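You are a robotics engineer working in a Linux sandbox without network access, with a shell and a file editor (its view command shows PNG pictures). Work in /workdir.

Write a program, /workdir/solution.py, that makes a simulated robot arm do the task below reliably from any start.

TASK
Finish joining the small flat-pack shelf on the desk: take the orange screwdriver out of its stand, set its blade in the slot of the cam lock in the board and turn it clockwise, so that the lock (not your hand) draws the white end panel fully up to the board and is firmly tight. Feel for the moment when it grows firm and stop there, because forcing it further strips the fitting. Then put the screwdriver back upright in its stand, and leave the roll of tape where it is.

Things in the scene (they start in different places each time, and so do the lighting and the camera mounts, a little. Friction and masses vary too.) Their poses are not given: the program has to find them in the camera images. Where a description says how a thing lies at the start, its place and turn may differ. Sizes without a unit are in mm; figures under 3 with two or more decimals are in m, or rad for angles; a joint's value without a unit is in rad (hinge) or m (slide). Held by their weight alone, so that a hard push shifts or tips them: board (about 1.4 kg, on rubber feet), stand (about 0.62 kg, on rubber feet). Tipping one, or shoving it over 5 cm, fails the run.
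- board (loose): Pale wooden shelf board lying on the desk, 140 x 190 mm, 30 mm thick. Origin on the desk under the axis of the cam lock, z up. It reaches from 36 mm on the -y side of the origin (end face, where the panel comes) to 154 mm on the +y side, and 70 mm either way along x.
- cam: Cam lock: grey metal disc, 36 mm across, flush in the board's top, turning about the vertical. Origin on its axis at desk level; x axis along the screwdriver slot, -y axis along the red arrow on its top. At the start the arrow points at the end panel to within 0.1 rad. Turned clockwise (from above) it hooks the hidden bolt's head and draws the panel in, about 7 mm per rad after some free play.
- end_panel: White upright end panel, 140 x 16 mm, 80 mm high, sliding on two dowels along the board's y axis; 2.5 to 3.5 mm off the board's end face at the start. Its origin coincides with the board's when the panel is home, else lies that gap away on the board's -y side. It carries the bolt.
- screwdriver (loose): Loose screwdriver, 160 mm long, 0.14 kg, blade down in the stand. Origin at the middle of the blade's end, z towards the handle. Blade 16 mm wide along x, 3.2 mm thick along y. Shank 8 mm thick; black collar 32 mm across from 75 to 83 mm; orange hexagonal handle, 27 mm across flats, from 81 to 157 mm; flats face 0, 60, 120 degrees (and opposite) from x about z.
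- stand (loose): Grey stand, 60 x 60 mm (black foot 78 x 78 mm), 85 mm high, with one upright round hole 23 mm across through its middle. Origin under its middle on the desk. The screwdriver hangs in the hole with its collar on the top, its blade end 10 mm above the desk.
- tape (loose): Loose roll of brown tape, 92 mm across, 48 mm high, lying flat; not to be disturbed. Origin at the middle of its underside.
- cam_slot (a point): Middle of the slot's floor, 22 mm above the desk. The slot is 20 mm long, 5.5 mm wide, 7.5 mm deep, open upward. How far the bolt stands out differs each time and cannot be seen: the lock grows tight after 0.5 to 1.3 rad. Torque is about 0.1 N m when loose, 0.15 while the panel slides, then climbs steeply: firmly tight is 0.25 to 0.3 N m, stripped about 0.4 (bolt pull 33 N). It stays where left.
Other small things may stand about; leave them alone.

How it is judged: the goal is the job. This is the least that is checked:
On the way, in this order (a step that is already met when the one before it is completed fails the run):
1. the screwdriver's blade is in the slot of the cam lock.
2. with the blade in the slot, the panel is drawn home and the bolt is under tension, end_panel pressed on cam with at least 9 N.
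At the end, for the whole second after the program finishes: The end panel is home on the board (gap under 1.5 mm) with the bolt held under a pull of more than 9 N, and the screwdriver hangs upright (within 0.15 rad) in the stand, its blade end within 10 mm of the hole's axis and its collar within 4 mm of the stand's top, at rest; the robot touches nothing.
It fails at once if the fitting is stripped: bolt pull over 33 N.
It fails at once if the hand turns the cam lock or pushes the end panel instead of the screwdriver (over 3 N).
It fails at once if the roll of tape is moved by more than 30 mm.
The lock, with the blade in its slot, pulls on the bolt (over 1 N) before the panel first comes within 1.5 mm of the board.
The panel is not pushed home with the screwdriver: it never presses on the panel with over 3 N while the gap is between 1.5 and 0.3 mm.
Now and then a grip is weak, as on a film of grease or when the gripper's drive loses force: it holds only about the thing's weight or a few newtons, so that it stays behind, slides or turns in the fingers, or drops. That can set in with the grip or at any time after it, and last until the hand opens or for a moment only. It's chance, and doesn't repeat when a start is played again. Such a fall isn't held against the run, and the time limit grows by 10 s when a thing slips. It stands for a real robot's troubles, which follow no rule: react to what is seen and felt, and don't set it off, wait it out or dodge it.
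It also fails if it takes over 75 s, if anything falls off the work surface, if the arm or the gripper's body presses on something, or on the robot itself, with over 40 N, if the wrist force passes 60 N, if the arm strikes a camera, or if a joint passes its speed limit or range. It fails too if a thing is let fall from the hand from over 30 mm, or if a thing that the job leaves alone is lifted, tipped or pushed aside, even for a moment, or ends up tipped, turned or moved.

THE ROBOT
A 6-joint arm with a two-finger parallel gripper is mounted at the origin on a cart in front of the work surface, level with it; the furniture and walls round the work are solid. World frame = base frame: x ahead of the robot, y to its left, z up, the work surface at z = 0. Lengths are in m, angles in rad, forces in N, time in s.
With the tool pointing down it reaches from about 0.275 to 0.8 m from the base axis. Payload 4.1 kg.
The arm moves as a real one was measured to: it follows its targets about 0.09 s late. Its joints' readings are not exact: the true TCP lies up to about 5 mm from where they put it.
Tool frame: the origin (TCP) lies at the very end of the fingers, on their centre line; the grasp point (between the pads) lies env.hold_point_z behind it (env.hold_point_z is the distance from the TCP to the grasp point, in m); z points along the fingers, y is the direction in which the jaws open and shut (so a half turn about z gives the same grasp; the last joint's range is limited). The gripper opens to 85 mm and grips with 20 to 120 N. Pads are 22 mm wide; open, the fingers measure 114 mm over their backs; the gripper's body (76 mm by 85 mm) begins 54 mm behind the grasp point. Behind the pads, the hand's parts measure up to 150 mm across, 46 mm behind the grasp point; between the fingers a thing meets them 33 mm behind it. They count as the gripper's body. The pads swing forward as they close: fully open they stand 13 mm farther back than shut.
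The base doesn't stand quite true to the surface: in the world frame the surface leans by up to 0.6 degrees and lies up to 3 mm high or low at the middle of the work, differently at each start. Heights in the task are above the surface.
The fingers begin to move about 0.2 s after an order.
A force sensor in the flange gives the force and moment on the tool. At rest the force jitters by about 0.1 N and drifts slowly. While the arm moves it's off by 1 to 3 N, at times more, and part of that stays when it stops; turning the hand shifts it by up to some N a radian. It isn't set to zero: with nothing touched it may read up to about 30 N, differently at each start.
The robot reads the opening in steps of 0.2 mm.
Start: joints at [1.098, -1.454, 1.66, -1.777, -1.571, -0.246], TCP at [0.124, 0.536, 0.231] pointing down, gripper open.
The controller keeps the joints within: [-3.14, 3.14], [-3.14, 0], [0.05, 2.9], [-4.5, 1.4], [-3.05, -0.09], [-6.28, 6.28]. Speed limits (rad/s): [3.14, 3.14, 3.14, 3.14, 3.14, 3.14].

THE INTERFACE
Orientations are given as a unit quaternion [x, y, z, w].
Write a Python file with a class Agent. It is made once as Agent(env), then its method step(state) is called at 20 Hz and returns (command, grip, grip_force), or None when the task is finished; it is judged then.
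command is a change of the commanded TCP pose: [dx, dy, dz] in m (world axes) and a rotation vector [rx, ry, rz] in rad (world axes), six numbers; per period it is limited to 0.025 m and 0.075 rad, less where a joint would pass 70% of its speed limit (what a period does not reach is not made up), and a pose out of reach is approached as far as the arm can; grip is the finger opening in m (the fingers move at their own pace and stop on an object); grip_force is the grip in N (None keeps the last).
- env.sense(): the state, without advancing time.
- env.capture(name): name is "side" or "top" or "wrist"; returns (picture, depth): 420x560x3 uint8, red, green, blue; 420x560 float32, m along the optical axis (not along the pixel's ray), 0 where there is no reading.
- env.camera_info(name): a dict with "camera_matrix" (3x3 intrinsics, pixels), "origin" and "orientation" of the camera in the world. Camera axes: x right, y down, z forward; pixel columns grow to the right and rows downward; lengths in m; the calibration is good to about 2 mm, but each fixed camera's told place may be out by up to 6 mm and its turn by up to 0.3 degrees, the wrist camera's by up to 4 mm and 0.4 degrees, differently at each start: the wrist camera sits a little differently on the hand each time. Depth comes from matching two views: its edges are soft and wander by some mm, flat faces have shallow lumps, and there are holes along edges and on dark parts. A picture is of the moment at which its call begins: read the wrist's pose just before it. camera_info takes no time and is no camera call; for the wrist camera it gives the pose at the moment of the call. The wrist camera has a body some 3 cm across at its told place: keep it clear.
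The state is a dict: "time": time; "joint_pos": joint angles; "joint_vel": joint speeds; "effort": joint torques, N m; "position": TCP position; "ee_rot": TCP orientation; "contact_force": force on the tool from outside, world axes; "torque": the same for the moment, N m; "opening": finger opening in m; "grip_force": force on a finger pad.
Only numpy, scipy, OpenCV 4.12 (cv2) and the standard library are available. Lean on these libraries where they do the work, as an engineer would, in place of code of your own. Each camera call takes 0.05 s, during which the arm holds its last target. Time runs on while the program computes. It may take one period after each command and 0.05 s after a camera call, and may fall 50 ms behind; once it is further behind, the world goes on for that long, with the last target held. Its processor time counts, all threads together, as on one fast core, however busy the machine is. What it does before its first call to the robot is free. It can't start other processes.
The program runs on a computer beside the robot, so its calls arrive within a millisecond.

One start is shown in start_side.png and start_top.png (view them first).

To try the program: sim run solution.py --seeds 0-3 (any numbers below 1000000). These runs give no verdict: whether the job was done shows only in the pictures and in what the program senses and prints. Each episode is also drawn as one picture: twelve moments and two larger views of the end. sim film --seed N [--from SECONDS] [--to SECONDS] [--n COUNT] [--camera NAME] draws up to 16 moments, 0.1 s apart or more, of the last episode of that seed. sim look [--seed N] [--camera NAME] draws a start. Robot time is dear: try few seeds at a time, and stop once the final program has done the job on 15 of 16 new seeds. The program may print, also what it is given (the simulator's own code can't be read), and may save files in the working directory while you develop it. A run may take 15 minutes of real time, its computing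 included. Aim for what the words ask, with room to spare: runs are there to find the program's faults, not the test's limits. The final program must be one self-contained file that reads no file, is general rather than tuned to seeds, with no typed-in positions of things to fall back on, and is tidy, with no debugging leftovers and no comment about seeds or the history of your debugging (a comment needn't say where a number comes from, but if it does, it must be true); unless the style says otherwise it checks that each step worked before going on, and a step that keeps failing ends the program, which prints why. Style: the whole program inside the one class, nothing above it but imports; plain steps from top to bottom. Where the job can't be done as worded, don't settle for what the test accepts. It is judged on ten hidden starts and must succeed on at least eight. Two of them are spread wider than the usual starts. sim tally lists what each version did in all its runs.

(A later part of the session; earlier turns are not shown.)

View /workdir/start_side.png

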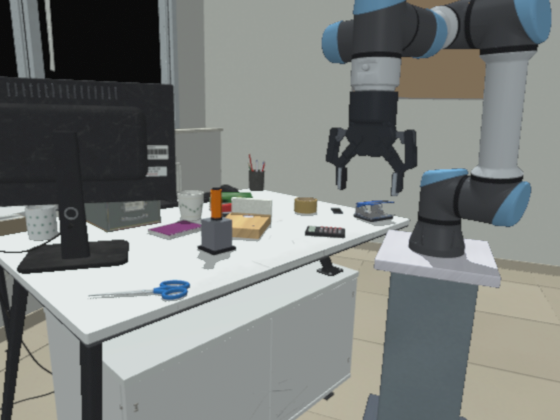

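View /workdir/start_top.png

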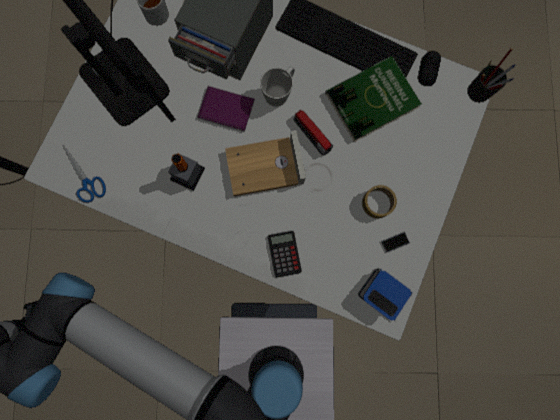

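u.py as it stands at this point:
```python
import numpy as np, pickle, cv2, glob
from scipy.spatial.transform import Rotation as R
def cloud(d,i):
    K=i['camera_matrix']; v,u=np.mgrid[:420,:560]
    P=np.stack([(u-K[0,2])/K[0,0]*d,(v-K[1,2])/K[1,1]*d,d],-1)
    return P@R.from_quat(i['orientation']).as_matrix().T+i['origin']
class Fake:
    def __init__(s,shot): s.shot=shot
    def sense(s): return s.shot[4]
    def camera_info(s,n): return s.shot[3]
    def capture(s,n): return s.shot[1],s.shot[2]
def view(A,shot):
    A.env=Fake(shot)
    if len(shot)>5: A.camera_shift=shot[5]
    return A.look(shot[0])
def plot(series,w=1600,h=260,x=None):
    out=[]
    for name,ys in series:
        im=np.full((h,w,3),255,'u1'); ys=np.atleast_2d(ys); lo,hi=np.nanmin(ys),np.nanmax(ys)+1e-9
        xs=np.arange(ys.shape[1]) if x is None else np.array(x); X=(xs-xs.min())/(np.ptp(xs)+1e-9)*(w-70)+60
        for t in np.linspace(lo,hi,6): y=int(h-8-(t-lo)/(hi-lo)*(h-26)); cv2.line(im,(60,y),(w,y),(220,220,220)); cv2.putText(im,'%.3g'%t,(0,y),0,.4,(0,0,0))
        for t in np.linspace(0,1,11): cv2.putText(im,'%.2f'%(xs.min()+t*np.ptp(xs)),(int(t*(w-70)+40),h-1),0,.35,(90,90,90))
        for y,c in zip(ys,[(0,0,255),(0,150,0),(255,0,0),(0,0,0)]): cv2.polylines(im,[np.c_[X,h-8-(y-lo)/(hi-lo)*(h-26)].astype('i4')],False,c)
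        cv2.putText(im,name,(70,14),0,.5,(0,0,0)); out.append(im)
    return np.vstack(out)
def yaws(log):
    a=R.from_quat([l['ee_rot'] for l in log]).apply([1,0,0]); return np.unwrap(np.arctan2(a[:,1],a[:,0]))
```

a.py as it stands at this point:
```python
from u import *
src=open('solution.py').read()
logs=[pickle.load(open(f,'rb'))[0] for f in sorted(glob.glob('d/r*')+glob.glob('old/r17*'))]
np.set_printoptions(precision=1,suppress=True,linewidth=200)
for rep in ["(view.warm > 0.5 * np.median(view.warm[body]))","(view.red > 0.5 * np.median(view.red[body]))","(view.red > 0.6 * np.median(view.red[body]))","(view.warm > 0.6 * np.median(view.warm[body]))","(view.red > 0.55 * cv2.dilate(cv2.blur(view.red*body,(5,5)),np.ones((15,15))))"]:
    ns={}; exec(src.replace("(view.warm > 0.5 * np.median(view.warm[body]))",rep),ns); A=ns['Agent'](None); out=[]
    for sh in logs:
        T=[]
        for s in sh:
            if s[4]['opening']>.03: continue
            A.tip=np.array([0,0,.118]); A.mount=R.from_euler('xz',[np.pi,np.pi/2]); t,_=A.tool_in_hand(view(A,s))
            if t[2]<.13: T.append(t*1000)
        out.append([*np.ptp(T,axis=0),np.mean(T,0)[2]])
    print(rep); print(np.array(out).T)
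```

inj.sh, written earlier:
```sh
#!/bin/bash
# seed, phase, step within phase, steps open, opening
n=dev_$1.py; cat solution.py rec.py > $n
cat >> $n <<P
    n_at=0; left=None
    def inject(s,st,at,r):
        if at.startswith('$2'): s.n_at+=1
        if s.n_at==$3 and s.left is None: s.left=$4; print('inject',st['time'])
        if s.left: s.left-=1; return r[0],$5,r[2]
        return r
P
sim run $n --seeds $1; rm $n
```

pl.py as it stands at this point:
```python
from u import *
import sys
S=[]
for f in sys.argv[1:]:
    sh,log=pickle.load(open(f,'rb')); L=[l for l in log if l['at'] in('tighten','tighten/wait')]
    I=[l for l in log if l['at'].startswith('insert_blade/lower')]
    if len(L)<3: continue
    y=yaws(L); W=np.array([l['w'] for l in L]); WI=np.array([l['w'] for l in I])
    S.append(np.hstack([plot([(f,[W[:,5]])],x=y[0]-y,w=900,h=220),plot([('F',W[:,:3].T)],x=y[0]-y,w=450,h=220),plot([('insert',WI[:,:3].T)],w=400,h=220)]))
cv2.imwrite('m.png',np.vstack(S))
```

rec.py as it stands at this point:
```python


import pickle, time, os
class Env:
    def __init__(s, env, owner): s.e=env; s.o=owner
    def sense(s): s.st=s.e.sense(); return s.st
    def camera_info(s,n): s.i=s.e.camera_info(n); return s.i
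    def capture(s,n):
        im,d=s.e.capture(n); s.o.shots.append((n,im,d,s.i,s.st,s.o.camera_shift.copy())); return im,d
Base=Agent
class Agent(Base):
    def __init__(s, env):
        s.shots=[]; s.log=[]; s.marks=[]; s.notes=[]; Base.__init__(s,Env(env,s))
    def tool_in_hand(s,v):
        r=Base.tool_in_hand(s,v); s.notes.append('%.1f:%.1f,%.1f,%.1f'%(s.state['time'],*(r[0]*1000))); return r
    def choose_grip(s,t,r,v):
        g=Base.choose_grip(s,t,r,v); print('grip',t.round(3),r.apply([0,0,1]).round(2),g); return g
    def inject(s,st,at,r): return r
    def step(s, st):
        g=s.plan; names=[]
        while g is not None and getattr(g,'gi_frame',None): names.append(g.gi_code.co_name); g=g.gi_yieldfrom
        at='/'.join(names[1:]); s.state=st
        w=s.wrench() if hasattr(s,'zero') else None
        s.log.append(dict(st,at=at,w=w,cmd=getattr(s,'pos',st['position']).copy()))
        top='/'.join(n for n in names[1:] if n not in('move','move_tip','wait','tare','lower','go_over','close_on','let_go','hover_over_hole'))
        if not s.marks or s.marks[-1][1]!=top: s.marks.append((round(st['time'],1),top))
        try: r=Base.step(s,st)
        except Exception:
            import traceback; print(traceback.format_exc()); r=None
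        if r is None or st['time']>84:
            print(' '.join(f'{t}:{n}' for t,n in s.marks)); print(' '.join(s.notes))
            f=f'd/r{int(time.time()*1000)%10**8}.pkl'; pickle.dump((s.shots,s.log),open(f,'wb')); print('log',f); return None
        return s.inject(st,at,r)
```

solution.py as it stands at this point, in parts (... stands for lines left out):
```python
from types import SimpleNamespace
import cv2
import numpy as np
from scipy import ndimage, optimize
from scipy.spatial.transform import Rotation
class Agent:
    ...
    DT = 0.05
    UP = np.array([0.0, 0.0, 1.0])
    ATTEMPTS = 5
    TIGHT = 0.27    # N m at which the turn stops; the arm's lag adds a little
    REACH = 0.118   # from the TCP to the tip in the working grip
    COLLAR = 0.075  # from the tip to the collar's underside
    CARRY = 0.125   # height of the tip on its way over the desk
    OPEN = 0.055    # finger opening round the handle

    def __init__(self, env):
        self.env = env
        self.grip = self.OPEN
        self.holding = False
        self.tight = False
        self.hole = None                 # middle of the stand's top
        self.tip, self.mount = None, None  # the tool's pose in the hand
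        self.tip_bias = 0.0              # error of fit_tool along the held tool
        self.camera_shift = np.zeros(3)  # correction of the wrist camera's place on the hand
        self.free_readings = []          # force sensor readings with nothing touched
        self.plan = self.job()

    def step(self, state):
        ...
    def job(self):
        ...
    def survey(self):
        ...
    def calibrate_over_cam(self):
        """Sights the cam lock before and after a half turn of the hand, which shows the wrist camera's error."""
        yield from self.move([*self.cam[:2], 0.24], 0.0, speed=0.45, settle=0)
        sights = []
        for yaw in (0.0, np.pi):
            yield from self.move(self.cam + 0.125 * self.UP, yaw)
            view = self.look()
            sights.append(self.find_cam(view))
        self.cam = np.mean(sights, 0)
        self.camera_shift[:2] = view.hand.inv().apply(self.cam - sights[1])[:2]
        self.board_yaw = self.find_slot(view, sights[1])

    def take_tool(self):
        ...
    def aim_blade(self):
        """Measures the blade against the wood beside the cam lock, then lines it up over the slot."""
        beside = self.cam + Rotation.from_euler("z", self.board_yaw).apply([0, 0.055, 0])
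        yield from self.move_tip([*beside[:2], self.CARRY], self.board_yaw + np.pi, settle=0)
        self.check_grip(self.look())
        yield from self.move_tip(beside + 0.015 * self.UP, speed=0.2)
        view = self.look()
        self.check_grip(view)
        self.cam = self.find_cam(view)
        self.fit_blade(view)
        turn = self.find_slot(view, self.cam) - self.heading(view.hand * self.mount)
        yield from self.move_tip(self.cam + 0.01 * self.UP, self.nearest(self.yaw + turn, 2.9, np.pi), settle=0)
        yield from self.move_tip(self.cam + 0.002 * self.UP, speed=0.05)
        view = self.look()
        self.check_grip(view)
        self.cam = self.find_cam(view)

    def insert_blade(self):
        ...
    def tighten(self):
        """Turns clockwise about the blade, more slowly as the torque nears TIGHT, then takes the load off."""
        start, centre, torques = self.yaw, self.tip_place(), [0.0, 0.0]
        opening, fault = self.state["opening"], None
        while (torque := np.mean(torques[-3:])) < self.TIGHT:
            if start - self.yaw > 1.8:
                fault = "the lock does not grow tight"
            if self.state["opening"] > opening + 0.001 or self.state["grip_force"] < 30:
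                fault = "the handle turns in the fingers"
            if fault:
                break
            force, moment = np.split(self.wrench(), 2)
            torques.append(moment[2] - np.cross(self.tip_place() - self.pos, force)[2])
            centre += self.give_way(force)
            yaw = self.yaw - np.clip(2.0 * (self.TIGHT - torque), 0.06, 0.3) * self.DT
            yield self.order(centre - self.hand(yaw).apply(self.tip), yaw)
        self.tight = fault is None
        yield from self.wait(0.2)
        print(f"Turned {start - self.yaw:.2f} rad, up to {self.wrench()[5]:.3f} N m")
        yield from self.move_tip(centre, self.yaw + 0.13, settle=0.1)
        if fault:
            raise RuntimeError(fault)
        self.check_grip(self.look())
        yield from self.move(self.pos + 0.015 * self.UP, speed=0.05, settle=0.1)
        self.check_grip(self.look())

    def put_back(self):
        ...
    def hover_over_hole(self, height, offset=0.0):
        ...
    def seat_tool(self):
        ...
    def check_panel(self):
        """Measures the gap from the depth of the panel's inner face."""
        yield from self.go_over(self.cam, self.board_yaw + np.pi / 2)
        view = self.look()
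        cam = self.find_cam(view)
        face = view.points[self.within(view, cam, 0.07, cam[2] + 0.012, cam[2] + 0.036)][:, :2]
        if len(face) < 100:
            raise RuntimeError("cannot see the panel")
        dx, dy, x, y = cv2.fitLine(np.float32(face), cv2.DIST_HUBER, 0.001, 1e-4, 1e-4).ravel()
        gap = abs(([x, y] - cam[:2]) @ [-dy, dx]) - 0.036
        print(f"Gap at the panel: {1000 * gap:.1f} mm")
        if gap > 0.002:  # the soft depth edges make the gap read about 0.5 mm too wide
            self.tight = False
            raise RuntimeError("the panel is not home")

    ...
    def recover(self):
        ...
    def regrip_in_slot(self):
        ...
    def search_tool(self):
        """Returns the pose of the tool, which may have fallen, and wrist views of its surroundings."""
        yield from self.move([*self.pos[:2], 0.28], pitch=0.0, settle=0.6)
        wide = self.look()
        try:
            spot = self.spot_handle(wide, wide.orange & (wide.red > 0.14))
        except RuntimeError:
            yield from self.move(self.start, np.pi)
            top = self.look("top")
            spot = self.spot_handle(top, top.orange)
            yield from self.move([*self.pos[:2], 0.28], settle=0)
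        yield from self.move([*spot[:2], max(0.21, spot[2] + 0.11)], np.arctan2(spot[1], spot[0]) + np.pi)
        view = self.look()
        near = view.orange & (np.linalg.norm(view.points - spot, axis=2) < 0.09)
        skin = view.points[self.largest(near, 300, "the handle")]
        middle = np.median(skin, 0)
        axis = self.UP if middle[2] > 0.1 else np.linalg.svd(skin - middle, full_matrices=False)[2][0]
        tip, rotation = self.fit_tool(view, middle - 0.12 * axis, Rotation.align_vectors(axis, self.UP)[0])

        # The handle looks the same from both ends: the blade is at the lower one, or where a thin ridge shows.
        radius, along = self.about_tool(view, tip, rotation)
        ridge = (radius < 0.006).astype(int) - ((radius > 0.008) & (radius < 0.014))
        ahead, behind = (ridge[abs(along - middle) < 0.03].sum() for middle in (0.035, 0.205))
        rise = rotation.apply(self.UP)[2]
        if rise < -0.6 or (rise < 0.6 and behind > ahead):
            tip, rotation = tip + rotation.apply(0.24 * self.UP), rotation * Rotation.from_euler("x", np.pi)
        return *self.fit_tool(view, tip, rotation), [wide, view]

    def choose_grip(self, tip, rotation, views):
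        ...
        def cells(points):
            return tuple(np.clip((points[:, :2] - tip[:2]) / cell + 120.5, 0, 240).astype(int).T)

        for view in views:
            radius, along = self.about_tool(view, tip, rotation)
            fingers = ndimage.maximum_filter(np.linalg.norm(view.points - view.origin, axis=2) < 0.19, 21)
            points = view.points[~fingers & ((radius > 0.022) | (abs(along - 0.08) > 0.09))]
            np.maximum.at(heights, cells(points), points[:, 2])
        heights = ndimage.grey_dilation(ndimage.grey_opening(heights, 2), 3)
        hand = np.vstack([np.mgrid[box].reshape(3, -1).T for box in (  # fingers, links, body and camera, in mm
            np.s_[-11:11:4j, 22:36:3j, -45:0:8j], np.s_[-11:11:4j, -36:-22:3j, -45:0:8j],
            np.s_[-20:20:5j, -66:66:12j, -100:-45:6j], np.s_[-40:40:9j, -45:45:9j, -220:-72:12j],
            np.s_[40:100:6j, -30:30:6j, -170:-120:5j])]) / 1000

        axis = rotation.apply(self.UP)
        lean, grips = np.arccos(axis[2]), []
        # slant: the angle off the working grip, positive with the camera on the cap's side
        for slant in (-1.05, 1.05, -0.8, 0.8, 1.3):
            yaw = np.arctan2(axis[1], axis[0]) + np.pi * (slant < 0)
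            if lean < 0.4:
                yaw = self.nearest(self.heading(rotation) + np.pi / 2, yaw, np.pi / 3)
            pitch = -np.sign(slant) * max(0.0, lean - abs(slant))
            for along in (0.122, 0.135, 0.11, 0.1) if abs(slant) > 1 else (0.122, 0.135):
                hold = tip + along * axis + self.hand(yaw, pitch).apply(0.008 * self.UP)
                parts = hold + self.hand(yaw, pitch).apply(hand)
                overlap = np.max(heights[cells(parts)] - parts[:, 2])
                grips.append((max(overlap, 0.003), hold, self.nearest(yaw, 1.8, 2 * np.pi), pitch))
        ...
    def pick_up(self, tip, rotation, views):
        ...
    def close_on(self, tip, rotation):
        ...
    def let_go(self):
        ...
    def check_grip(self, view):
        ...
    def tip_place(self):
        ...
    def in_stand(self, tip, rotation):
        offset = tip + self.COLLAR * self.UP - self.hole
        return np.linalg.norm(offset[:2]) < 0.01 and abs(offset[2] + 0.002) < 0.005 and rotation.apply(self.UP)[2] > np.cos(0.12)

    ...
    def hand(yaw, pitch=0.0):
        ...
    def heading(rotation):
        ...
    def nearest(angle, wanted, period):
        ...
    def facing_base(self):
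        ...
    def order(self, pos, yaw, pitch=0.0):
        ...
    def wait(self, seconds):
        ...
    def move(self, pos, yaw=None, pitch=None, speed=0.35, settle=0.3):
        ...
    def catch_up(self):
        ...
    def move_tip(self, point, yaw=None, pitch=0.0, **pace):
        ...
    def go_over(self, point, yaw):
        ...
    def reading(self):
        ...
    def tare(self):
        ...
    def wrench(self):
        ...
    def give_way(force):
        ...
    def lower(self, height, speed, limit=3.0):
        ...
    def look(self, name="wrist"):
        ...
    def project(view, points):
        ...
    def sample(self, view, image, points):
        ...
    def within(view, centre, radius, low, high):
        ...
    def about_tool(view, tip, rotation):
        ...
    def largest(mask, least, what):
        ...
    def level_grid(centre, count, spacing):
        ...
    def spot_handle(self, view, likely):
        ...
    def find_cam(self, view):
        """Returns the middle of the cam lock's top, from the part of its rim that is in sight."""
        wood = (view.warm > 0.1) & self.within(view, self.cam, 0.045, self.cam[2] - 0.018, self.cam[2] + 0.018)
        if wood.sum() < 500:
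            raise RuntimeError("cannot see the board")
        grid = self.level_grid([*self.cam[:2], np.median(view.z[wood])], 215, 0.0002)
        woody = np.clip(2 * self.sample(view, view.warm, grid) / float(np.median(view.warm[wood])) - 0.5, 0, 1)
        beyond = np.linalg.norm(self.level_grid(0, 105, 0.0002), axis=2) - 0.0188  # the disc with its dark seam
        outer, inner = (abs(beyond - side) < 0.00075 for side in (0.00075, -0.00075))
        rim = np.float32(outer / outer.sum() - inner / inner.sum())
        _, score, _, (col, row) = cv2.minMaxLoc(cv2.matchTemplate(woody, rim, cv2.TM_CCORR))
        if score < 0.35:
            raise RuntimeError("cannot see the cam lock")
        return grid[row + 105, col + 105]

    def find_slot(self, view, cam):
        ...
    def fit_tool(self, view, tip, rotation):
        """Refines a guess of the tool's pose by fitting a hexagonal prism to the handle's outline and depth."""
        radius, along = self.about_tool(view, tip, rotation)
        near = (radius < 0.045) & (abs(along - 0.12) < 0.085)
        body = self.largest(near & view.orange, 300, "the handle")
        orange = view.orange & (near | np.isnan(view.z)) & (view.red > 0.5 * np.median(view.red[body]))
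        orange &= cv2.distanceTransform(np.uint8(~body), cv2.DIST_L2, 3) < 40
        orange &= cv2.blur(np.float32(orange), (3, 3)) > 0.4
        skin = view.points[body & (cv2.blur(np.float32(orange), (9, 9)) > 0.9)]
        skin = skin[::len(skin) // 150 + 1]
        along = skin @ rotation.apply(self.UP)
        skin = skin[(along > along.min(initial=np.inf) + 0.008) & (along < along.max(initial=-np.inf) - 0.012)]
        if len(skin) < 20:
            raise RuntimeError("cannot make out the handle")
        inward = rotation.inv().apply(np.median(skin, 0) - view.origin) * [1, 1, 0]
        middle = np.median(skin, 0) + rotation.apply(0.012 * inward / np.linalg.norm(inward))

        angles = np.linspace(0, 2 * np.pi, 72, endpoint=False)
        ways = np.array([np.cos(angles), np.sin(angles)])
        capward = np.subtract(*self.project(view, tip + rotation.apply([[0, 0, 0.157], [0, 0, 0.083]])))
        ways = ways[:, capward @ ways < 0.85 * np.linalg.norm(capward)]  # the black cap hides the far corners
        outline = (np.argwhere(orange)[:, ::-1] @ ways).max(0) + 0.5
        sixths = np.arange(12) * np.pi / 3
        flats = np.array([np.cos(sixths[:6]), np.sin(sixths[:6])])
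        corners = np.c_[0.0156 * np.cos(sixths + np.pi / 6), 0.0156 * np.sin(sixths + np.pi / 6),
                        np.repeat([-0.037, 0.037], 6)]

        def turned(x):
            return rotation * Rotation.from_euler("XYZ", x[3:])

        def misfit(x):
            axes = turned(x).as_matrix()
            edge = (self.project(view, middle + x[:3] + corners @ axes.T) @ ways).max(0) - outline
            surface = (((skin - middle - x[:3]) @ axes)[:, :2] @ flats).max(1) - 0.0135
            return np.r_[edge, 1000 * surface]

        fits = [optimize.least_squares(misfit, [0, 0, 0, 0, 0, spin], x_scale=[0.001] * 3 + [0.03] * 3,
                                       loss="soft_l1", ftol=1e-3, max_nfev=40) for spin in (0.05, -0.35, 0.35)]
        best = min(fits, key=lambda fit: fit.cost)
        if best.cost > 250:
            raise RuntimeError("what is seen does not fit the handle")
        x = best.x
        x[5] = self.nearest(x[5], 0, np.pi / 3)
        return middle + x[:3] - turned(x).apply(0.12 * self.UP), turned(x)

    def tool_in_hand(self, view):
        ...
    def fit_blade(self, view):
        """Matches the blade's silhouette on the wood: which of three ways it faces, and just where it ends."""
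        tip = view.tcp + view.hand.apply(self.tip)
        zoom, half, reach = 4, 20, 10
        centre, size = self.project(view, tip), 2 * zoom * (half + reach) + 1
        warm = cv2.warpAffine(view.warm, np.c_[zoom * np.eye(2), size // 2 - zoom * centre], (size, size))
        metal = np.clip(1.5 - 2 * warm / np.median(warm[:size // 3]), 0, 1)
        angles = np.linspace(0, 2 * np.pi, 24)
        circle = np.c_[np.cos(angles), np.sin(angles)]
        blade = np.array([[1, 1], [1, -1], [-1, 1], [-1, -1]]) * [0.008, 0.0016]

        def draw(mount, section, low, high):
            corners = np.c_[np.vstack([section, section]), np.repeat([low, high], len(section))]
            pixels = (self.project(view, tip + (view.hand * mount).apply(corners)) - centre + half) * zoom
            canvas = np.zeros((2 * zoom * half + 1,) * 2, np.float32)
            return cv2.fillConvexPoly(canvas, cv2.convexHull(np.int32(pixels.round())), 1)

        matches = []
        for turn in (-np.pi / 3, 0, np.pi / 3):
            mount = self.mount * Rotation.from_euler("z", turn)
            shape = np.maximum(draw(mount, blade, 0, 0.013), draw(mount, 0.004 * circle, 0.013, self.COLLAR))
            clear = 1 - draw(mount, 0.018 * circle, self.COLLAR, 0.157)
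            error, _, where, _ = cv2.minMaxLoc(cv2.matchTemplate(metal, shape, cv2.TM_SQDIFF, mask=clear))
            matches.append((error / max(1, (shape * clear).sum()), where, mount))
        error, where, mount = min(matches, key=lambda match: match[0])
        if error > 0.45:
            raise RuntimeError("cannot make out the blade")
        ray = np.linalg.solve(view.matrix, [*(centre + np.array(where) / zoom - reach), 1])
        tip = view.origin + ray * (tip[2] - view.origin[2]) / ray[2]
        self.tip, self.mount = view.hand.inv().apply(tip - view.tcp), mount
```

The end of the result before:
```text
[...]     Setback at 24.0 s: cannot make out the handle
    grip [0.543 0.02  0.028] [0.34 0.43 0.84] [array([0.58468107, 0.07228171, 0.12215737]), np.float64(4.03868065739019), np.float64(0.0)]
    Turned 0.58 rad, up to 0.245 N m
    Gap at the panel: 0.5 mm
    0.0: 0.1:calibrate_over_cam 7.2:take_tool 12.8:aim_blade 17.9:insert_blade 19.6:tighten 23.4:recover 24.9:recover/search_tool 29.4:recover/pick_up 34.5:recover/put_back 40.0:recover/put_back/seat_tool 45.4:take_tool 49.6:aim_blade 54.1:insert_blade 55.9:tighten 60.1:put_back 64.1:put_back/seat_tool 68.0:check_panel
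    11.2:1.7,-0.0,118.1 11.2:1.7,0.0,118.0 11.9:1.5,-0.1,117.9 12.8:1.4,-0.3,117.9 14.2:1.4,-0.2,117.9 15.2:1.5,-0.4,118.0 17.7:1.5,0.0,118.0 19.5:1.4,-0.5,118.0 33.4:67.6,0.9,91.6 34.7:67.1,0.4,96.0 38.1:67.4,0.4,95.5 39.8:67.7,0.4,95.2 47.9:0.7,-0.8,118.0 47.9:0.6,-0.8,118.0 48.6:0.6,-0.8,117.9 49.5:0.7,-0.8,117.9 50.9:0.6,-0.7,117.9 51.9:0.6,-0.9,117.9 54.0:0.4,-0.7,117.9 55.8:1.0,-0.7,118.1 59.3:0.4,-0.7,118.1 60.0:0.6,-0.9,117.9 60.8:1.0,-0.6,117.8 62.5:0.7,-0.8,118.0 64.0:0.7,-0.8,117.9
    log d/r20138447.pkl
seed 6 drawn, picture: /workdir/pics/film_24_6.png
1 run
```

```bash
cd /workdir; cat > a.py <<'E'
from u import *
src=open('solution.py').read().replace("                grips.append(","                print(slant,along,round(overlap*1000,1),hand[np.argmax(heights[cells(parts)] - parts[:, 2])]*1000); self.H=heights\n                grips.append(")
ns={}; exec(src,ns); A=ns['Agent'](None); np.set_printoptions(precision=3,suppress=True)
sh,log=pickle.load(open('d/r19763576.pkl','rb')); vs=[view(A,s) for s in sh[-2:]]; v=vs[1]
sk=v.points[A.largest(v.orange&(v.z<.06)&(v.red>.14),100,'')]; m=np.median(sk,0); ax=np.array([0,-1.,0])
t,r=A.fit_tool(v,m-.12*ax,R.align_vectors(ax,[0,0,1])[0]); print(t,r.apply([0,0,1]))
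try: print(A.choose_grip(t,r,vs))
except RuntimeError as e: print(e)
h=cv2.resize(cv2.applyColorMap(np.clip((A.H+.01)/.12*255,0,255).astype('u1'),cv2.COLORMAP_TURBO)[60:180,20:140],(420,420),interpolation=0)
top=np.hstack([sh[-2][1][...,::-1],sh[-1][1][...,::-1],h])
sh,log=pickle.load(open('d/r20138447.pkl','rb')); L=[l for l in log if l['at'].startswith('tighten') and l['time']>50]
cv2.imwrite('m.png',np.vstack([top,plot([('Mz',[[l['w'][5] for l in L]]),('open',[[l['grip_force'] for l in L]]),('F',np.array([l['w'][:3] for l in L]).T)],x=[l['time'] for l in L],w=1540)]))
E
python3 a.py
```

View /workdir/m.png

```text
[ 0.45  -0.223  0.023] [-0.221 -0.975 -0.035]
-1.05 0.122 64.0 [-11.     29.    -19.286]
-1.05 0.135 85.2 [-11.  29.   0.]
-1.05 0.11 51.8 [-20.  66. -45.]
-1.05 0.1 50.2 [-20.  66. -45.]
1.05 0.122 64.0 [ 11.    -29.    -19.286]
1.05 0.135 85.2 [ 11. -36.   0.]
1.05 0.11 51.8 [ 20. -66. -45.]
1.05 0.1 50.2 [ 20. -66. -45.]
-0.8 0.122 67.9 [-11.     36.    -25.714]
-0.8 0.135 81.7 [-11.     36.     -6.429]
0.8 0.122 67.9 [ 11.    -36.    -25.714]
0.8 0.135 81.7 [ 11.    -36.     -6.429]
1.3 0.122 54.2 [ 11.    -29.    -25.714]
1.3 0.135 83.6 [ 11. -36.   0.]
1.3 0.11 43.2 [ 20. -54. -45.]
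1.3 0.1 23.3 [ 40. -45. -72.]
there is no room to grip the fallen tool
```

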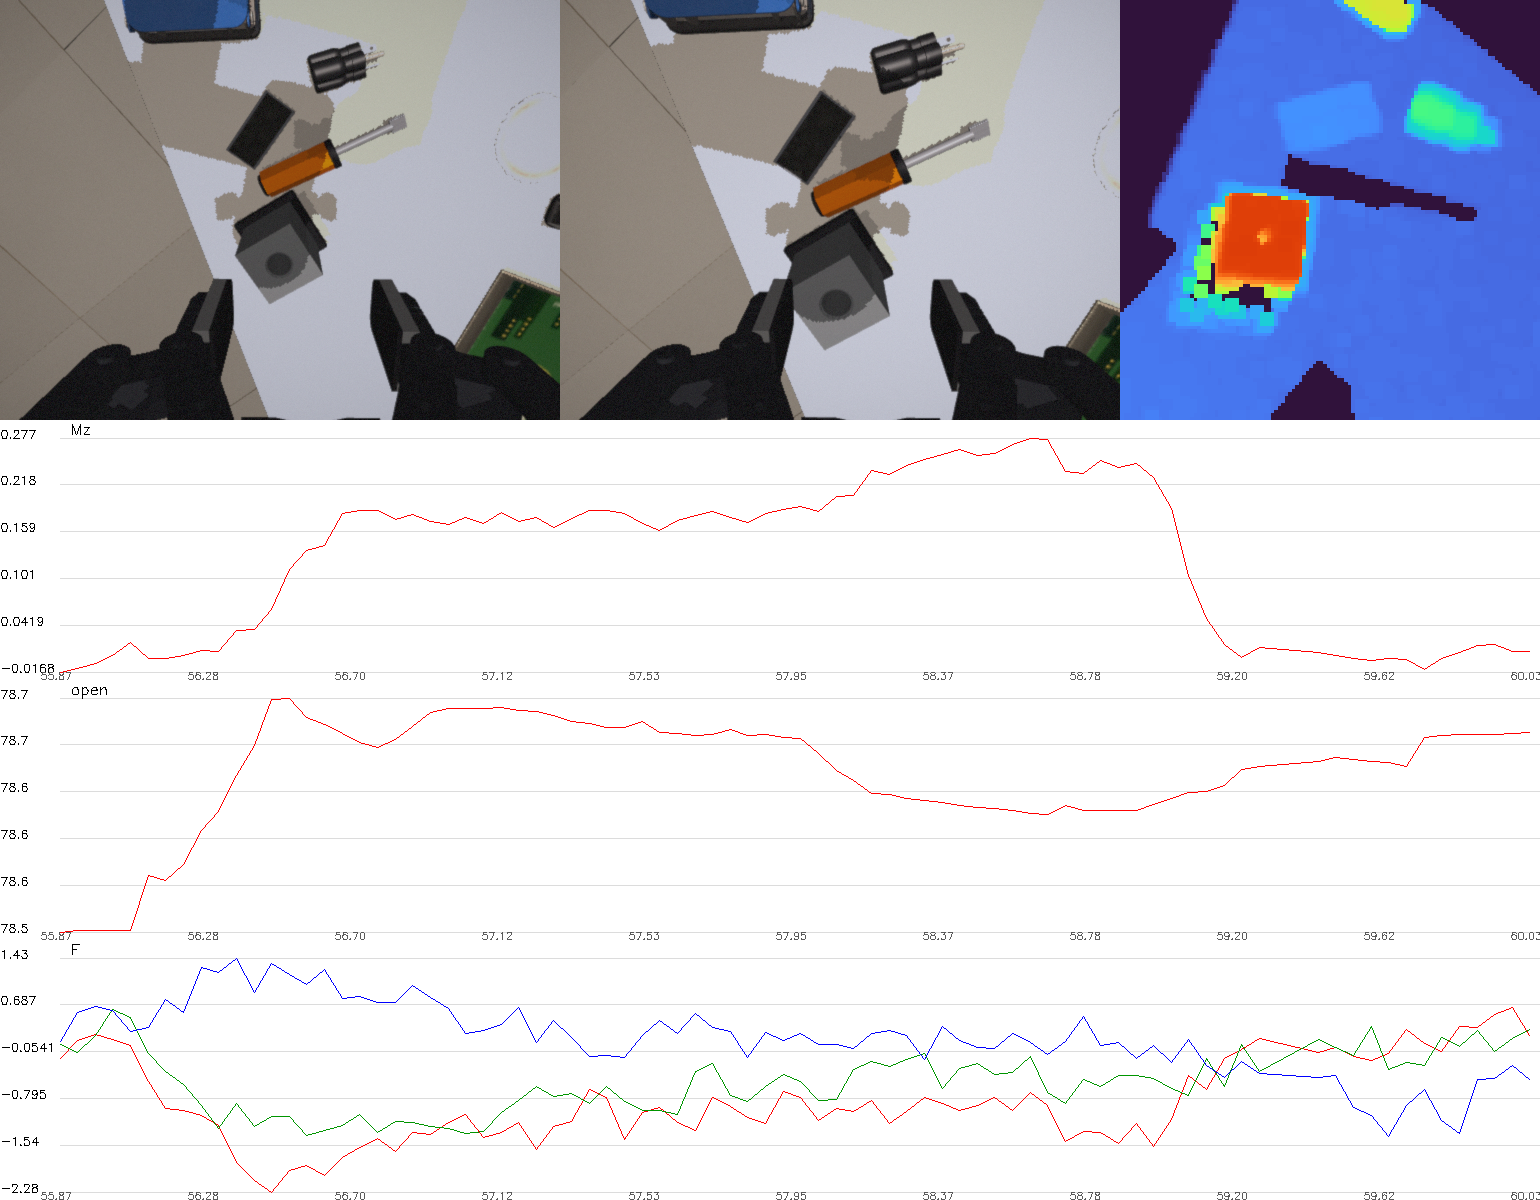

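```bash
cd /workdir; mv d/* old/; python3 - <<'E'
s=open('solution.py').read()
a=s.index('        start, centre, torques ='); b=s.index('        yield from self.move_tip(centre, self.yaw + 0.13')
s=s[:a]+'''        start, centre, opening = self.yaw, self.tip_place(), self.state["opening"]
        torques, firm, fault = [], 0, None
        while firm < 6 and not fault:
            force, moment = np.split(self.wrench(), 2)
            torques.append(moment[2] - np.cross(self.tip_place() - self.pos, force)[2])
            torque = np.mean(torques[-3:])
            firm = firm + 1 if torque > self.TIGHT - (0.015 if firm else 0) else 0  # periods it has stayed firm
            yaw = self.yaw - (0 if firm else np.clip(2.0 * (self.TIGHT - torque), 0.06, 0.3) * self.DT)
            centre += self.give_way(force)
            yield self.order(centre - self.hand(yaw).apply(self.tip), yaw)
            if start - self.yaw > 1.8:
                fault = "the lock does not grow tight"
            if self.state["opening"] > opening + 0.001 or self.state["grip_force"] < 30:
                fault = "the handle turns in the fingers"
        self.tight = fault is None
        print(f"Turned {start - self.yaw:.2f} rad, to {torque:.3f} N m")
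'''+s[b:]
open('solution.py','w').write(s)
E
cat solution.py rec.py > dev.py; sim run dev.py --seeds 100-111 | cut -c1-420 | grep -v drawn
```

```text
seed 100: ran (37.33 s, 0.23 s of it while the program computed)
  peaks (forces smoothed over 0.04 s; joint_speed as a share of its limit): {'wrist_N': 9.17, 'joint_speed': 0.53}
  printed:
    Turned 1.19 rad, to 0.286 N m
    Gap at the panel: 0.1 mm
    0.0: 0.2:calibrate_over_cam 7.1:take_tool 12.9:aim_blade 16.9:insert_blade 18.7:tighten 26.3:put_back 30.0:put_back/seat_tool 33.8:check_panel
    11.2:-0.5,-0.4,119.1 11.2:-0.5,-0.5,118.0 11.9:-0.5,-0.3,117.9 12.8:-1.3,-0.2,117.8 14.3:0.2,0.0,117.8 15.4:0.0,-0.6,118.0 16.8:-0.3,-0.3,117.8 18.6:-0.6,-0.3,117.8 25.4:-0.5,-0.2,118.0 26.2:-0.3,-0.1,118.0 27.0:-0.5,0.0,117.5 28.4:-1.3,-0.1,117.6 29.9:-1.1,-0.1,117.5
    log d/r20328214.pkl
seed 101: ran (41.98 s, 0.12 s of it while the program computed)
  peaks (forces smoothed over 0.04 s; joint_speed as a share of its limit): {'wrist_N': 9.61, 'joint_speed': 0.42}
  printed:
    Turned 1.12 rad, to 0.284 N m
    Gap at the panel: 0.1 mm
    0.0: 0.1:calibrate_over_cam 7.2:take_tool 13.8:aim_blade 19.2:insert_blade 21.0:tighten 27.9:put_back 34.0:put_back/seat_tool 37.9:check_panel
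    12.1:-0.9,-0.9,119.8 12.1:-0.9,-0.7,117.9 12.8:-0.9,-0.7,117.9 13.7:-0.8,-0.7,118.0 15.4:-0.7,-0.9,117.7 16.5:-0.7,-0.7,117.7 19.1:-0.6,-0.6,117.7 20.9:-0.7,-0.6,117.8 27.1:-1.3,-0.3,117.7 27.8:-0.7,-0.6,117.7 28.6:-0.8,-1.1,117.8 32.3:-0.9,-0.9,117.7 33.9:-1.0,-0.9,118.0
    log d/r20307103.pkl
seed 102: ran (39.7 s, 0.05 s of it while the program computed)
  peaks (forces smoothed over 0.04 s; joint_speed as a share of its limit): {'wrist_N': 13.94, 'joint_speed': 0.42}
  printed:
    Turned 1.38 rad, to 0.279 N m
    Gap at the panel: 0.5 mm
    0.0: 0.1:calibrate_over_cam 7.3:take_tool 13.2:aim_blade 17.0:insert_blade 18.8:tighten 26.4:put_back 31.7:put_back/seat_tool 35.6:check_panel
    11.6:-1.0,0.2,119.4 11.6:-0.8,0.2,118.1 12.2:-1.5,0.5,118.0 13.2:-1.3,0.4,118.0 14.4:-1.0,0.3,118.0 15.5:-0.9,0.3,118.0 16.9:-1.0,0.6,117.8 18.6:-0.8,0.3,117.8 25.6:-1.1,0.4,118.0 26.4:-1.1,0.2,118.0 27.2:-1.4,0.5,117.9 30.0:-1.3,0.1,118.0 31.6:-1.1,0.4,117.9
    log d/r20304441.pkl
seed 103: ran (39.67 s, 0.12 s of it while the program computed)
  peaks (forces smoothed over 0.04 s; joint_speed as a share of its limit): {'wrist_N': 6.76, 'joint_speed': 0.42}
  printed:
    Turned 1.33 rad, to 0.273 N m
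    Gap at the panel: 0.3 mm
    0.0: 0.1:calibrate_over_cam 6.8:take_tool 13.6:aim_blade 18.5:insert_blade 20.3:tighten 27.6:put_back 32.2:put_back/seat_tool 36.0:check_panel
    11.9:-1.6,0.2,118.7 11.9:-1.4,0.4,118.0 12.6:-1.7,0.3,117.9 13.5:-2.0,0.5,117.8 15.8:-2.9,0.4,117.6 16.9:-3.0,-0.2,117.8 18.4:-1.5,0.2,117.9 20.2:-1.4,0.3,117.9 26.8:-1.6,0.5,117.9 27.5:-1.7,0.2,117.9 28.3:-1.4,0.3,117.9 30.5:-2.1,0.2,117.8 32.1:-1.8,-0.0,117.8
    log d/r20304746.pkl
seed 104: ran (37.35 s)
  peaks (forces smoothed over 0.04 s; joint_speed as a share of its limit): {'wrist_N': 12.11, 'joint_speed': 0.54}
  printed:
    Turned 1.25 rad, to 0.284 N m
    Gap at the panel: 0.6 mm
    0.0: 0.1:calibrate_over_cam 7.2:take_tool 13.2:aim_blade 17.4:insert_blade 19.1:tighten 26.1:put_back 30.3:put_back/seat_tool 34.1:check_panel
    11.5:0.5,-0.1,119.0 11.5:0.5,-0.1,117.9 12.2:0.2,-0.1,117.9 13.1:-0.4,-0.1,117.7 14.8:0.5,-0.2,117.8 15.8:0.6,-0.2,117.7 17.2:0.6,-0.1,117.5 19.0:0.6,-0.0,117.5 25.3:0.5,-0.2,118.0 26.1:0.2,-0.2,117.9 26.9:0.3,-0.2,117.8 28.6:-0.3,-0.1,117.7 30.2:-0.2,-0.1,117.7
    log d/r20433307.pkl
seed 105: ran (38.03 s, 0.12 s of it while the program computed)
  peaks (forces smoothed over 0.04 s; joint_speed as a share of its limit): {'wrist_N': 10.41, 'joint_speed': 0.42}
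  printed:
    Turned 1.34 rad, to 0.270 N m
    Gap at the panel: 0.4 mm
    0.0: 0.1:calibrate_over_cam 7.1:take_tool 12.6:aim_blade 16.2:insert_blade 18.0:tighten 26.2:put_back 30.1:put_back/seat_tool 34.0:check_panel
    10.9:-0.6,-0.5,120.2 10.9:-0.6,-0.2,118.4 11.7:-0.3,-0.3,118.5 12.5:-0.7,-0.6,118.3 13.6:-0.8,-0.2,118.4 14.6:-0.6,-0.4,118.3 16.1:-0.7,-0.2,118.4 17.9:-0.8,-0.2,118.3 25.4:-0.7,0.0,118.3 26.1:-0.5,-0.3,118.3 26.9:-0.7,-0.1,117.9 28.5:-0.8,-0.5,118.1 30.0:-0.8,-0.5,118.1
    log d/r20449895.pkl
seed 106: ran (39.33 s, 0.12 s of it while the program computed)
  peaks (forces smoothed over 0.04 s; joint_speed as a share of its limit): {'wrist_N': 6.3, 'joint_speed': 0.45}
  printed:
    Turned 1.32 rad, to 0.270 N m
    Gap at the panel: 0.6 mm
    0.0: 0.2:calibrate_over_cam 7.5:take_tool 13.9:aim_blade 18.4:insert_blade 20.2:tighten 27.8:put_back 32.0:put_back/seat_tool 35.9:check_panel
    12.2:-1.4,0.8,118.7 12.2:-1.2,1.0,118.0 12.9:-1.3,1.0,118.0 13.8:-2.2,0.6,118.0 15.8:-0.9,0.7,118.2 16.9:-1.9,0.9,118.2 18.3:-2.1,0.9,118.2 20.1:-1.3,1.2,117.9 26.9:-1.8,0.7,118.0 27.7:-1.8,0.7,118.2 28.5:-1.3,0.6,118.1 30.4:-3.6,2.7,117.5 31.9:-1.4,0.7,118.1
    log d/r20445657.pkl
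seed 107: ran (39.19 s, 0.09 s of it while the program computed)
  peaks (forces smoothed over 0.04 s; joint_speed as a share of its limit): {'wrist_N': 9.78, 'joint_speed': 0.42}
  printed:
    Turned 1.45 rad, to 0.285 N m
    Gap at the panel: 0.5 mm
    0.0: 0.1:calibrate_over_cam 7.2:take_tool 12.9:aim_blade 16.6:insert_blade 18.4:tighten 27.6:put_back 31.6:put_back/seat_tool 35.5:check_panel
    11.2:0.6,-0.2,118.8 11.2:0.5,-0.5,117.9 11.9:0.5,-0.7,118.0 12.8:0.2,-0.6,117.9 14.1:0.6,-0.6,117.9 15.2:0.8,-0.3,117.9 16.6:0.3,-0.7,117.9 18.4:0.5,-0.5,117.9 26.8:0.2,-0.5,117.8 27.6:0.9,-0.4,118.0 28.4:0.4,-0.4,117.8 29.9:0.5,-0.7,118.1 31.4:0.3,-0.7,118.0
    log d/r20465219.pkl
seed 108: ran (38.04 s, 0.09 s of it while the program computed)
  peaks (forces smoothed over 0.04 s; joint_speed as a share of its limit): {'wrist_N': 6.04, 'joint_speed': 0.43}
  printed:
    Turned 1.43 rad, to 0.283 N m
    Gap at the panel: 0.9 mm
    0.0: 0.1:calibrate_over_cam 7.0:take_tool 12.5:aim_blade 16.1:insert_blade 17.9:tighten 26.2:put_back 30.2:put_back/seat_tool 34.0:check_panel
    10.8:-2.0,0.0,118.4 10.8:-2.0,-0.0,118.0 11.6:-2.3,-0.3,117.7 12.4:-2.7,0.0,117.5 13.5:-2.1,-0.1,117.8 14.6:-2.6,-0.0,117.5 16.0:-2.0,-0.2,117.8 17.8:-1.9,-0.4,117.7 25.3:-2.2,0.1,117.9 26.1:-2.4,0.2,117.7 26.9:-2.0,0.0,117.8 28.6:-2.6,0.0,117.5 30.1:-2.6,-0.0,117.4
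    log d/r20563370.pkl
seed 109: ran (39.89 s, 0.19 s of it while the program computed)
  peaks (forces smoothed over 0.04 s; joint_speed as a share of its limit): {'wrist_N': 7.87, 'joint_speed': 0.53}
  printed:
    Turned 1.34 rad, to 0.274 N m
    Gap at the panel: 0.5 mm
    0.0: 0.1:calibrate_over_cam 6.8:take_tool 12.8:aim_blade 18.4:insert_blade 20.1:tighten 27.4:put_back 32.7:put_back/seat_tool 36.5:check_panel
    11.1:-0.8,-0.3,119.0 11.1:-0.9,-0.1,117.9 11.8:-0.8,-0.2,117.9 12.7:-0.8,-0.4,118.0 14.7:-0.8,-0.2,118.0 15.8:-0.8,-0.1,118.1 18.3:-1.0,-0.0,118.0 20.0:-0.9,0.1,118.0 26.6:-0.9,-0.1,118.0 27.3:-0.8,0.2,118.1 28.1:-1.0,-0.1,117.9 31.0:-1.2,-0.1,118.0 32.6:-1.0,-0.2,118.1
    log d/r20576203.pkl
seed 110: ran (37.71 s, 0.06 s of it while the program computed)
  peaks (forces smoothed over 0.04 s; joint_speed as a share of its limit): {'wrist_N': 8.67, 'joint_speed': 0.46}
  printed:
    Turned 1.06 rad, to 0.284 N m
    Gap at the panel: 0.9 mm
    0.0: 0.2:calibrate_over_cam 6.9:take_tool 12.9:aim_blade 17.4:insert_blade 19.2:tighten 26.2:put_back 30.5:put_back/seat_tool 34.3:check_panel
    11.2:-0.6,0.3,119.3 11.2:-0.9,0.3,117.8 11.9:-0.8,0.4,117.9 12.8:-1.5,0.6,117.9 14.8:-1.2,0.5,117.9 15.9:-1.3,0.2,117.8 17.3:-1.3,0.3,117.8 19.1:-0.8,0.6,117.9 25.4:-1.0,0.2,117.9 26.1:-0.9,0.4,118.0 26.9:-1.3,0.3,117.9 28.8:-1.0,0.4,117.8 30.4:-1.1,0.4,117.7
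    log d/r20576234.pkl
seed 111: ran (35.51 s, 0.06 s of it while the program computed)
  peaks (forces smoothed over 0.04 s; joint_speed as a share of its limit): {'wrist_N': 10.43, 'joint_speed': 0.51}
  printed:
    Turned 0.91 rad, to 0.277 N m
    Gap at the panel: 0.4 mm
    0.0: 0.2:calibrate_over_cam 7.0:take_tool 12.7:aim_blade 16.8:insert_blade 18.6:tighten 24.8:put_back 28.6:put_back/seat_tool 32.5:check_panel
    11.1:0.1,-0.8,119.2 11.1:-0.0,-0.6,117.9 11.8:0.0,-0.8,117.9 12.6:-0.2,-0.5,117.9 14.2:0.4,-0.7,117.6 15.3:0.0,-0.5,117.8 16.7:0.4,-0.5,117.8 18.5:0.4,-1.0,117.7 24.0:0.0,-0.4,117.6 24.7:0.4,-0.6,117.8 25.5:-0.1,-0.5,117.4 27.0:-0.1,-0.5,117.5 28.5:-0.1,-0.3,117.7
    log d/r20590650.pkl
12 run
```

```bash
cd /workdir; cat > a.py <<'E'
from u import *
src=open('solution.py').read().replace("        if score < 0.35","        self.sc=score\n        if score < 0.35").replace("        if error > 0.45","        self.er=sorted(m[0] for m in matches)[:2]\n        if error > 0.45").replace("        if best.cost","        self.co=best.cost; self.om=orange\n        if best.cost")
ns={}; exec(src,ns); A=ns['Agent'](None); np.set_printoptions(precision=2,suppress=True,linewidth=200); ims=[]
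for f in sorted(glob.glob('d/r*')):
    sh,log=pickle.load(open(f,'rb')); A.env=Fake(sh[0]); A.survey(); v=A.look('top'); rough=A.cam.copy()
    tall=v.points[(v.z>.25)&(v.z<.5)&(v.points[...,0]>.55)][:,:2]; P=np.array([l['position'][:2] for l in log])[::3]
    d=np.sort(np.linalg.norm(tall[:,None]-P,axis=2).min(1))[8]
    sc=[];co=[]
    for k in (1,2,9,10,-1):
        A.cam=A.find_cam(view(A,sh[k])); sc.append(A.sc)
    for k,s in enumerate(sh):
        if s[4]['opening']>.03: continue
        A.tip=np.array([0,0,.118]); A.mount=R.from_euler('xz',[np.pi,np.pi/2]); v=view(A,s); A.tip,A.mount=A.tool_in_hand(v); co.append(A.co)
        if A.co>40: im=s[1][...,::-1].copy(); ims.append(im[150:,160:450].copy()); im[A.om,1]=200; ims.append(im[150:,160:450])
        if k==8: A.fit_blade(v)
    I=[l['w'] for l in log if l['at'].startswith('insert_blade/lower')]
    print(f,A.stand[:2],A.cam[:2],(rough-A.cam)*1000,'monitor %.3f'%d,np.array(sc),np.array(A.er),round(max(co)),np.abs(I).max(0)[:3])
cv2.imwrite('m.png',np.hstack(ims[:6]))
E
OMP_NUM_THREADS=1 python3 a.py
```

View /workdir/m.png

```text
d/r20304441.pkl [0.44 0.24] [ 0.56 -0.02] [0.4  4.   4.92] monitor 0.221 [0.85 0.83 0.83 0.65 0.82] [0.05 0.58] 10 [0.53 0.72 0.54]
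d/r20304746.pkl [ 0.48 -0.35] [0.48 0.07] [-3.8  10.6  -5.89] monitor 0.270 [0.79 0.81 0.82 0.63 0.81] [0.18 0.62] 13 [0.57 0.42 0.59]
d/r20307103.pkl [0.46 0.41] [0.59 0.01] [-5.2  -1.2  -1.05] monitor 0.143 [0.83 0.81 0.83 0.64 0.83] [0.05 0.82] 10 [0.7  0.64 0.38]
d/r20328214.pkl [ 0.47 -0.18] [0.53 0.07] [-6.6  -8.4  -1.59] monitor 0.202 [0.83 0.81 0.79 0.64 0.81] [0.07 0.56] 10 [0.61 0.55 0.56]
d/r20433307.pkl [ 0.39 -0.25] [ 0.56 -0.01] [-13.6    1.     4.47] monitor 0.260 [0.81 0.79 0.81 0.65 0.79] [0.09 0.59] 9 [0.55 0.59 0.36]
d/r20445657.pkl [ 0.5  -0.39] [ 0.6  -0.04] [-6.4  -4.4  -7.29] monitor 0.263 [0.81 0.8  0.79 0.63 0.8 ] [0.05 0.56] 48 [0.32 0.8  0.48]
d/r20449895.pkl [0.47 0.31] [0.6  0.08] [ 2.    8.   -6.13] monitor 0.160 [0.81 0.81 0.84 0.65 0.83] [0.05 0.56] 15 [0.52 0.59 0.45]
d/r20465219.pkl [0.55 0.27] [ 0.55 -0.02] [-3.8  -5.4  -4.94] monitor 0.109 [0.86 0.85 0.86 0.69 0.84] [0.05 0.54] 11 [0.59 0.46 0.63]
d/r20563370.pkl [0.57 0.32] [0.58 0.06] [-5.8  -5.4   4.29] monitor 0.078 [0.8  0.78 0.8  0.63 0.81] [0.1  0.57] 10 [0.36 0.53 0.51]
d/r20576203.pkl [ 0.55 -0.2 ] [0.51 0.16] [ -7.2  -10.    -5.66] monitor 0.173 [0.82 0.82 0.82 0.64 0.81] [0.03 0.86] 10 [0.88 0.74 0.63]
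d/r20576234.pkl [ 0.53 -0.27] [0.49 0.1 ] [-14.4   -2.2   -3.13] monitor 0.216 [0.84 0.82 0.81 0.66 0.83] [0.05 0.56] 9 [0.66 0.44 0.4 ]
d/r20590650.pkl [ 0.49 -0.2 ] [0.51 0.07] [-3.2  -6.   -8.32] monitor 0.236 [0.79 0.79 0.82 0.62 0.78] [0.07 0.6 ] 10 [0.45 0.34 0.63]
```

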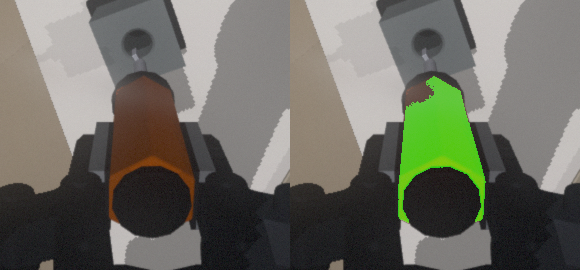

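```bash
cd /workdir; python3 - <<'E'
s=open('solution.py').read()
def rep(a,b):
    global s
    assert s.count(a)==1,a
    s=s.replace(a,b)
rep("        orange = view.orange & (near | np.isnan(view.z)) & (view.red > 0.5 * np.median(view.red[body]))","        orange = view.orange & (near | np.isnan(view.z)) & (view.red > min(0.1, np.median(view.red[body]) / 2))")
rep("215, 0.0002","265, 0.0002")
rep('''        """Sights the cam lock before and after a half turn of the hand, which shows the wrist camera's error."""
        yield from self.move([*self.cam[:2], 0.24], 0.0, speed=0.45, settle=0)
        sights = []
        for yaw in (0.0, np.pi):
''','''        """Sights the cam lock before and after a half turn of the hand, which shows the wrist camera's error."""
        yaws, sights = self.WORK_YAW + np.array([-np.pi / 2, np.pi / 2]), []
        yield from self.move([*self.cam[:2], 0.24], yaws[0], speed=0.45, settle=0)
        for yaw in yaws:
''')
rep('''        yield from self.move_tip(self.cam + 0.01 * self.UP, self.nearest(self.yaw + turn, 2.9, np.pi), settle=0)
''','''        yaw = self.nearest(self.yaw + turn, self.WORK_YAW, np.pi)
        yield from self.move_tip(self.cam + 0.01 * self.UP, yaw, settle=0)
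''')
rep("self.go_over(self.cam, self.board_yaw + np.pi / 2)","self.go_over(self.cam, self.board_yaw + 2.1)  # the camera on the board's side of the panel")
rep("    OPEN = 0.055    # finger opening round the handle\n","    OPEN = 0.055    # finger opening round the handle\n    WORK_YAW = 4.0  # middle of the yaws used over the cam lock: camera towards the robot and its right\n")
rep("# the soft depth edges make the gap read about 0.5 mm too wide","# the depth image shows the gap about 0.5 mm too wide")
rep("(ridge[abs(along - middle) < 0.03].sum() for middle in (0.035, 0.205))","(ridge[abs(along - shank) < 0.03].sum() for shank in (0.035, 0.205))")
a=s.index("        self.grip = self.OPEN\n"); b=s.index("        self.plan = self.job()")
s=s[:a]+'''        self.state = None
        self.start = None                        # where the TCP began, out of the top camera's way
        self.pos = self.yaw = self.pitch = None  # the hand's commanded pose
        self.grip = self.OPEN
        self.holding = self.tight = False
        self.cam = self.board_yaw = None         # middle of the cam lock's top, and the board's rough turn
        self.stand = self.hole = None            # middle of the stand's top: best guess, and seen close up
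        self.tip = self.mount = None             # the tool's tip and rotation in the hand's frame
        self.tip_bias = 0.0                      # error of fit_tool along the held tool
        self.camera_shift = np.zeros(3)          # correction of the wrist camera's place on the hand
        self.free_readings, self.zero = [], None  # force readings with nothing touched, and the fit to them
'''+s[b:]
rep('''        return np.linalg.norm(offset[:2]) < 0.01 and abs(offset[2] + 0.002) < 0.005 and rotation.apply(self.UP)[2] > np.cos(0.12)
''','''        upright = rotation.apply(self.UP)[2] > np.cos(0.12)
        return upright and np.linalg.norm(offset[:2]) < 0.01 and -0.007 < offset[2] < 0.003
''')
open('solution.py','w').write(s)
s=open('rec.py').read()
s=s.replace("if hasattr(s,'zero')","if s.zero is not None").replace(",cmd=getattr(s,'pos',st['position']).copy()","")
open('rec.py','w').write(s)
E
sed -i '$d' a.py; OMP_NUM_THREADS=1 python3 a.py | cut -c60-; mv d/* old/
./inj.sh 101 take_tool 118 10 0.04 | cut -c1-600; ./inj.sh 102 aim_blade 8 8 0.04 | cut -c1-600;  ./inj.sh 103 put_back 22 8 0.04 | cut -c1-600
```

```text
monitor 0.221 [0.85 0.83 0.83 0.65 0.82] [0.05 0.58] 11 [0.53 0.72 0.54]
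9] monitor 0.270 [0.79 0.81 0.82 0.63 0.81] [0.18 0.62] 13 [0.57 0.42 0.59]
 monitor 0.143 [0.83 0.81 0.83 0.64 0.83] [0.05 0.82] 11 [0.7  0.64 0.38]
9] monitor 0.202 [0.83 0.81 0.79 0.64 0.81] [0.07 0.56] 10 [0.61 0.55 0.56]
  4.47] monitor 0.260 [0.81 0.79 0.81 0.65 0.79] [0.09 0.59] 10 [0.55 0.59 0.36]
.29] monitor 0.263 [0.81 0.8  0.79 0.63 0.8 ] [0.05 0.56] 48 [0.32 0.8  0.48]
 monitor 0.160 [0.81 0.81 0.84 0.65 0.83] [0.05 0.56] 16 [0.52 0.59 0.45]
4] monitor 0.109 [0.86 0.85 0.86 0.69 0.84] [0.05 0.54] 11 [0.59 0.46 0.63]
 monitor 0.078 [0.8  0.78 0.8  0.63 0.81] [0.1  0.57] 10 [0.36 0.53 0.51]
5.66] monitor 0.173 [0.82 0.82 0.82 0.64 0.81] [0.03 0.86] 11 [0.88 0.74 0.63]
3.13] monitor 0.216 [0.84 0.82 0.81 0.66 0.83] [0.04 0.57] 9 [0.66 0.44 0.4 ]
2] monitor 0.236 [0.79 0.79 0.82 0.62 0.78] [0.07 0.6 ] 13 [0.45 0.34 0.63]
seed 101: ran (47.03 s, 0.08 s of it while the program computed)
  peaks (forces smoothed over 0.04 s; joint_speed as a share of its limit): {'wrist_N': 8.07, 'joint_speed': 0.54}
  printed:
    inject 13.25
    Setback at 13.9 s: cannot make out the handle
    Turned 1.12 rad, to 0.278 N m
    Gap at the panel: 0.1 mm
    0.0: 0.1:calibrate_over_cam 7.2:take_tool 14.0:recover 14.8:recover/search_tool 16.7:take_tool 21.2:aim_blade 26.6:insert_blade 28.4:tighten 35.0:put_back 39.5:put_back/seat_tool 43.4:check_panel
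    12.3:-0.1,-0.4,119.3 12.3:-0.0,-0.8,118.2 13.0:-0.7,-0.5,118.2 19.5:-0.1,-0.8,118.0 19.5:-0.2,-1.1,118.1 20.2:-0.5,-0.9,118.1 21.1:-0.5,-0.8,118.1 22.9:-0.5,-0.8,118.2 24.0:-0.5,-0.8,117.9 26.5:-0.4,-0.5,118.0 28.3:-0.3,-0.5,118.1 34.2:-0.4,-1.0,118.2 34.9:-0.4,-1.0,118.0 35.7:-0.4,-0.9,118.1 37.9:-0.7,-0.7,118.2 39.4:-0.2,-1.3,118.1
    log d/r20937838.pkl
seed 101 drawn, picture: /workdir/pics/film_37_101.png
1 run
seed 102: ran (25.83 s, 0.08 s of it while the program computed)
  peaks (forces smoothed over 0.04 s; joint_speed as a share of its limit): {'wrist_N': 4.2, 'joint_speed': 0.52}
  printed:
    inject 14.4
    Setback at 15.2 s: the tool has left the fingers
    grip [0.552 0.11  0.047] [ 0.53 -0.85 -0.04] [array([0.6082715 , 0.02030785, 0.0363266 ]), np.float64(2.132581285473133), np.float64(0.5583876131974745)]
    Setback at 23.4 s: what is seen does not fit the handle
    Setback at 23.8 s: what is seen does not fit the handle
    Setback at 24.1 s: what is seen does not fit the handle
    Setback at 24.5 s: what is seen does not fit the handle
    Giving up: the job failed 5 times
    0.0: 0.1:calibrate_over_cam 7.3:take_tool 14.1:aim_blade 15.2:recover 16.0:recover/search_tool 17.9:recover/pick_up 23.5:recover
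    12.3:-0.8,0.2,119.4 12.3:-1.5,0.2,117.8 13.1:-1.4,0.4,117.8 13.9:-1.2,0.3,118.0
    log d/r21041457.pkl
seed 102 drawn, picture: /workdir/pics/film_38_102.png
1 run
seed 103: ran (42.51 s, 0.06 s of it while the program computed)
  peaks (forces smoothed over 0.04 s; joint_speed as a share of its limit): {'wrist_N': 8.16, 'joint_speed': 0.57}
  printed:
    Turned 1.34 rad, to 0.275 N m
    Setback at 28.4 s: the tool has slid in the fingers
    Gap at the panel: 0.6 mm
    0.0: 0.1:calibrate_over_cam 6.8:take_tool 15.0:aim_blade 19.8:insert_blade 21.6:tighten 28.5:recover 28.8:recover/regrip_in_slot 30.4:recover/put_back 35.0:recover/put_back/seat_tool 38.9:check_panel
    13.3:-1.1,0.3,118.7 13.3:-0.9,0.2,117.9 14.0:-0.9,0.3,117.9 14.9:-1.9,0.3,117.9 17.2:-3.0,0.4,117.6 18.2:-3.7,-0.3,117.6 19.7:-1.6,0.2,117.8 21.5:-1.5,0.3,117.9 28.4:1.1,-0.9,118.3 28.7:0.7,-0.7,118.1 29.7:2.0,-1.8,119.3 31.2:-1.3,-0.2,118.7 33.4:-1.4,0.1,118.6 34.9:-1.2,-0.2,118.6
    log d/r21204722.pkl
seed 103 drawn, picture: /workdir/pics/film_39_103.png
1 run
```

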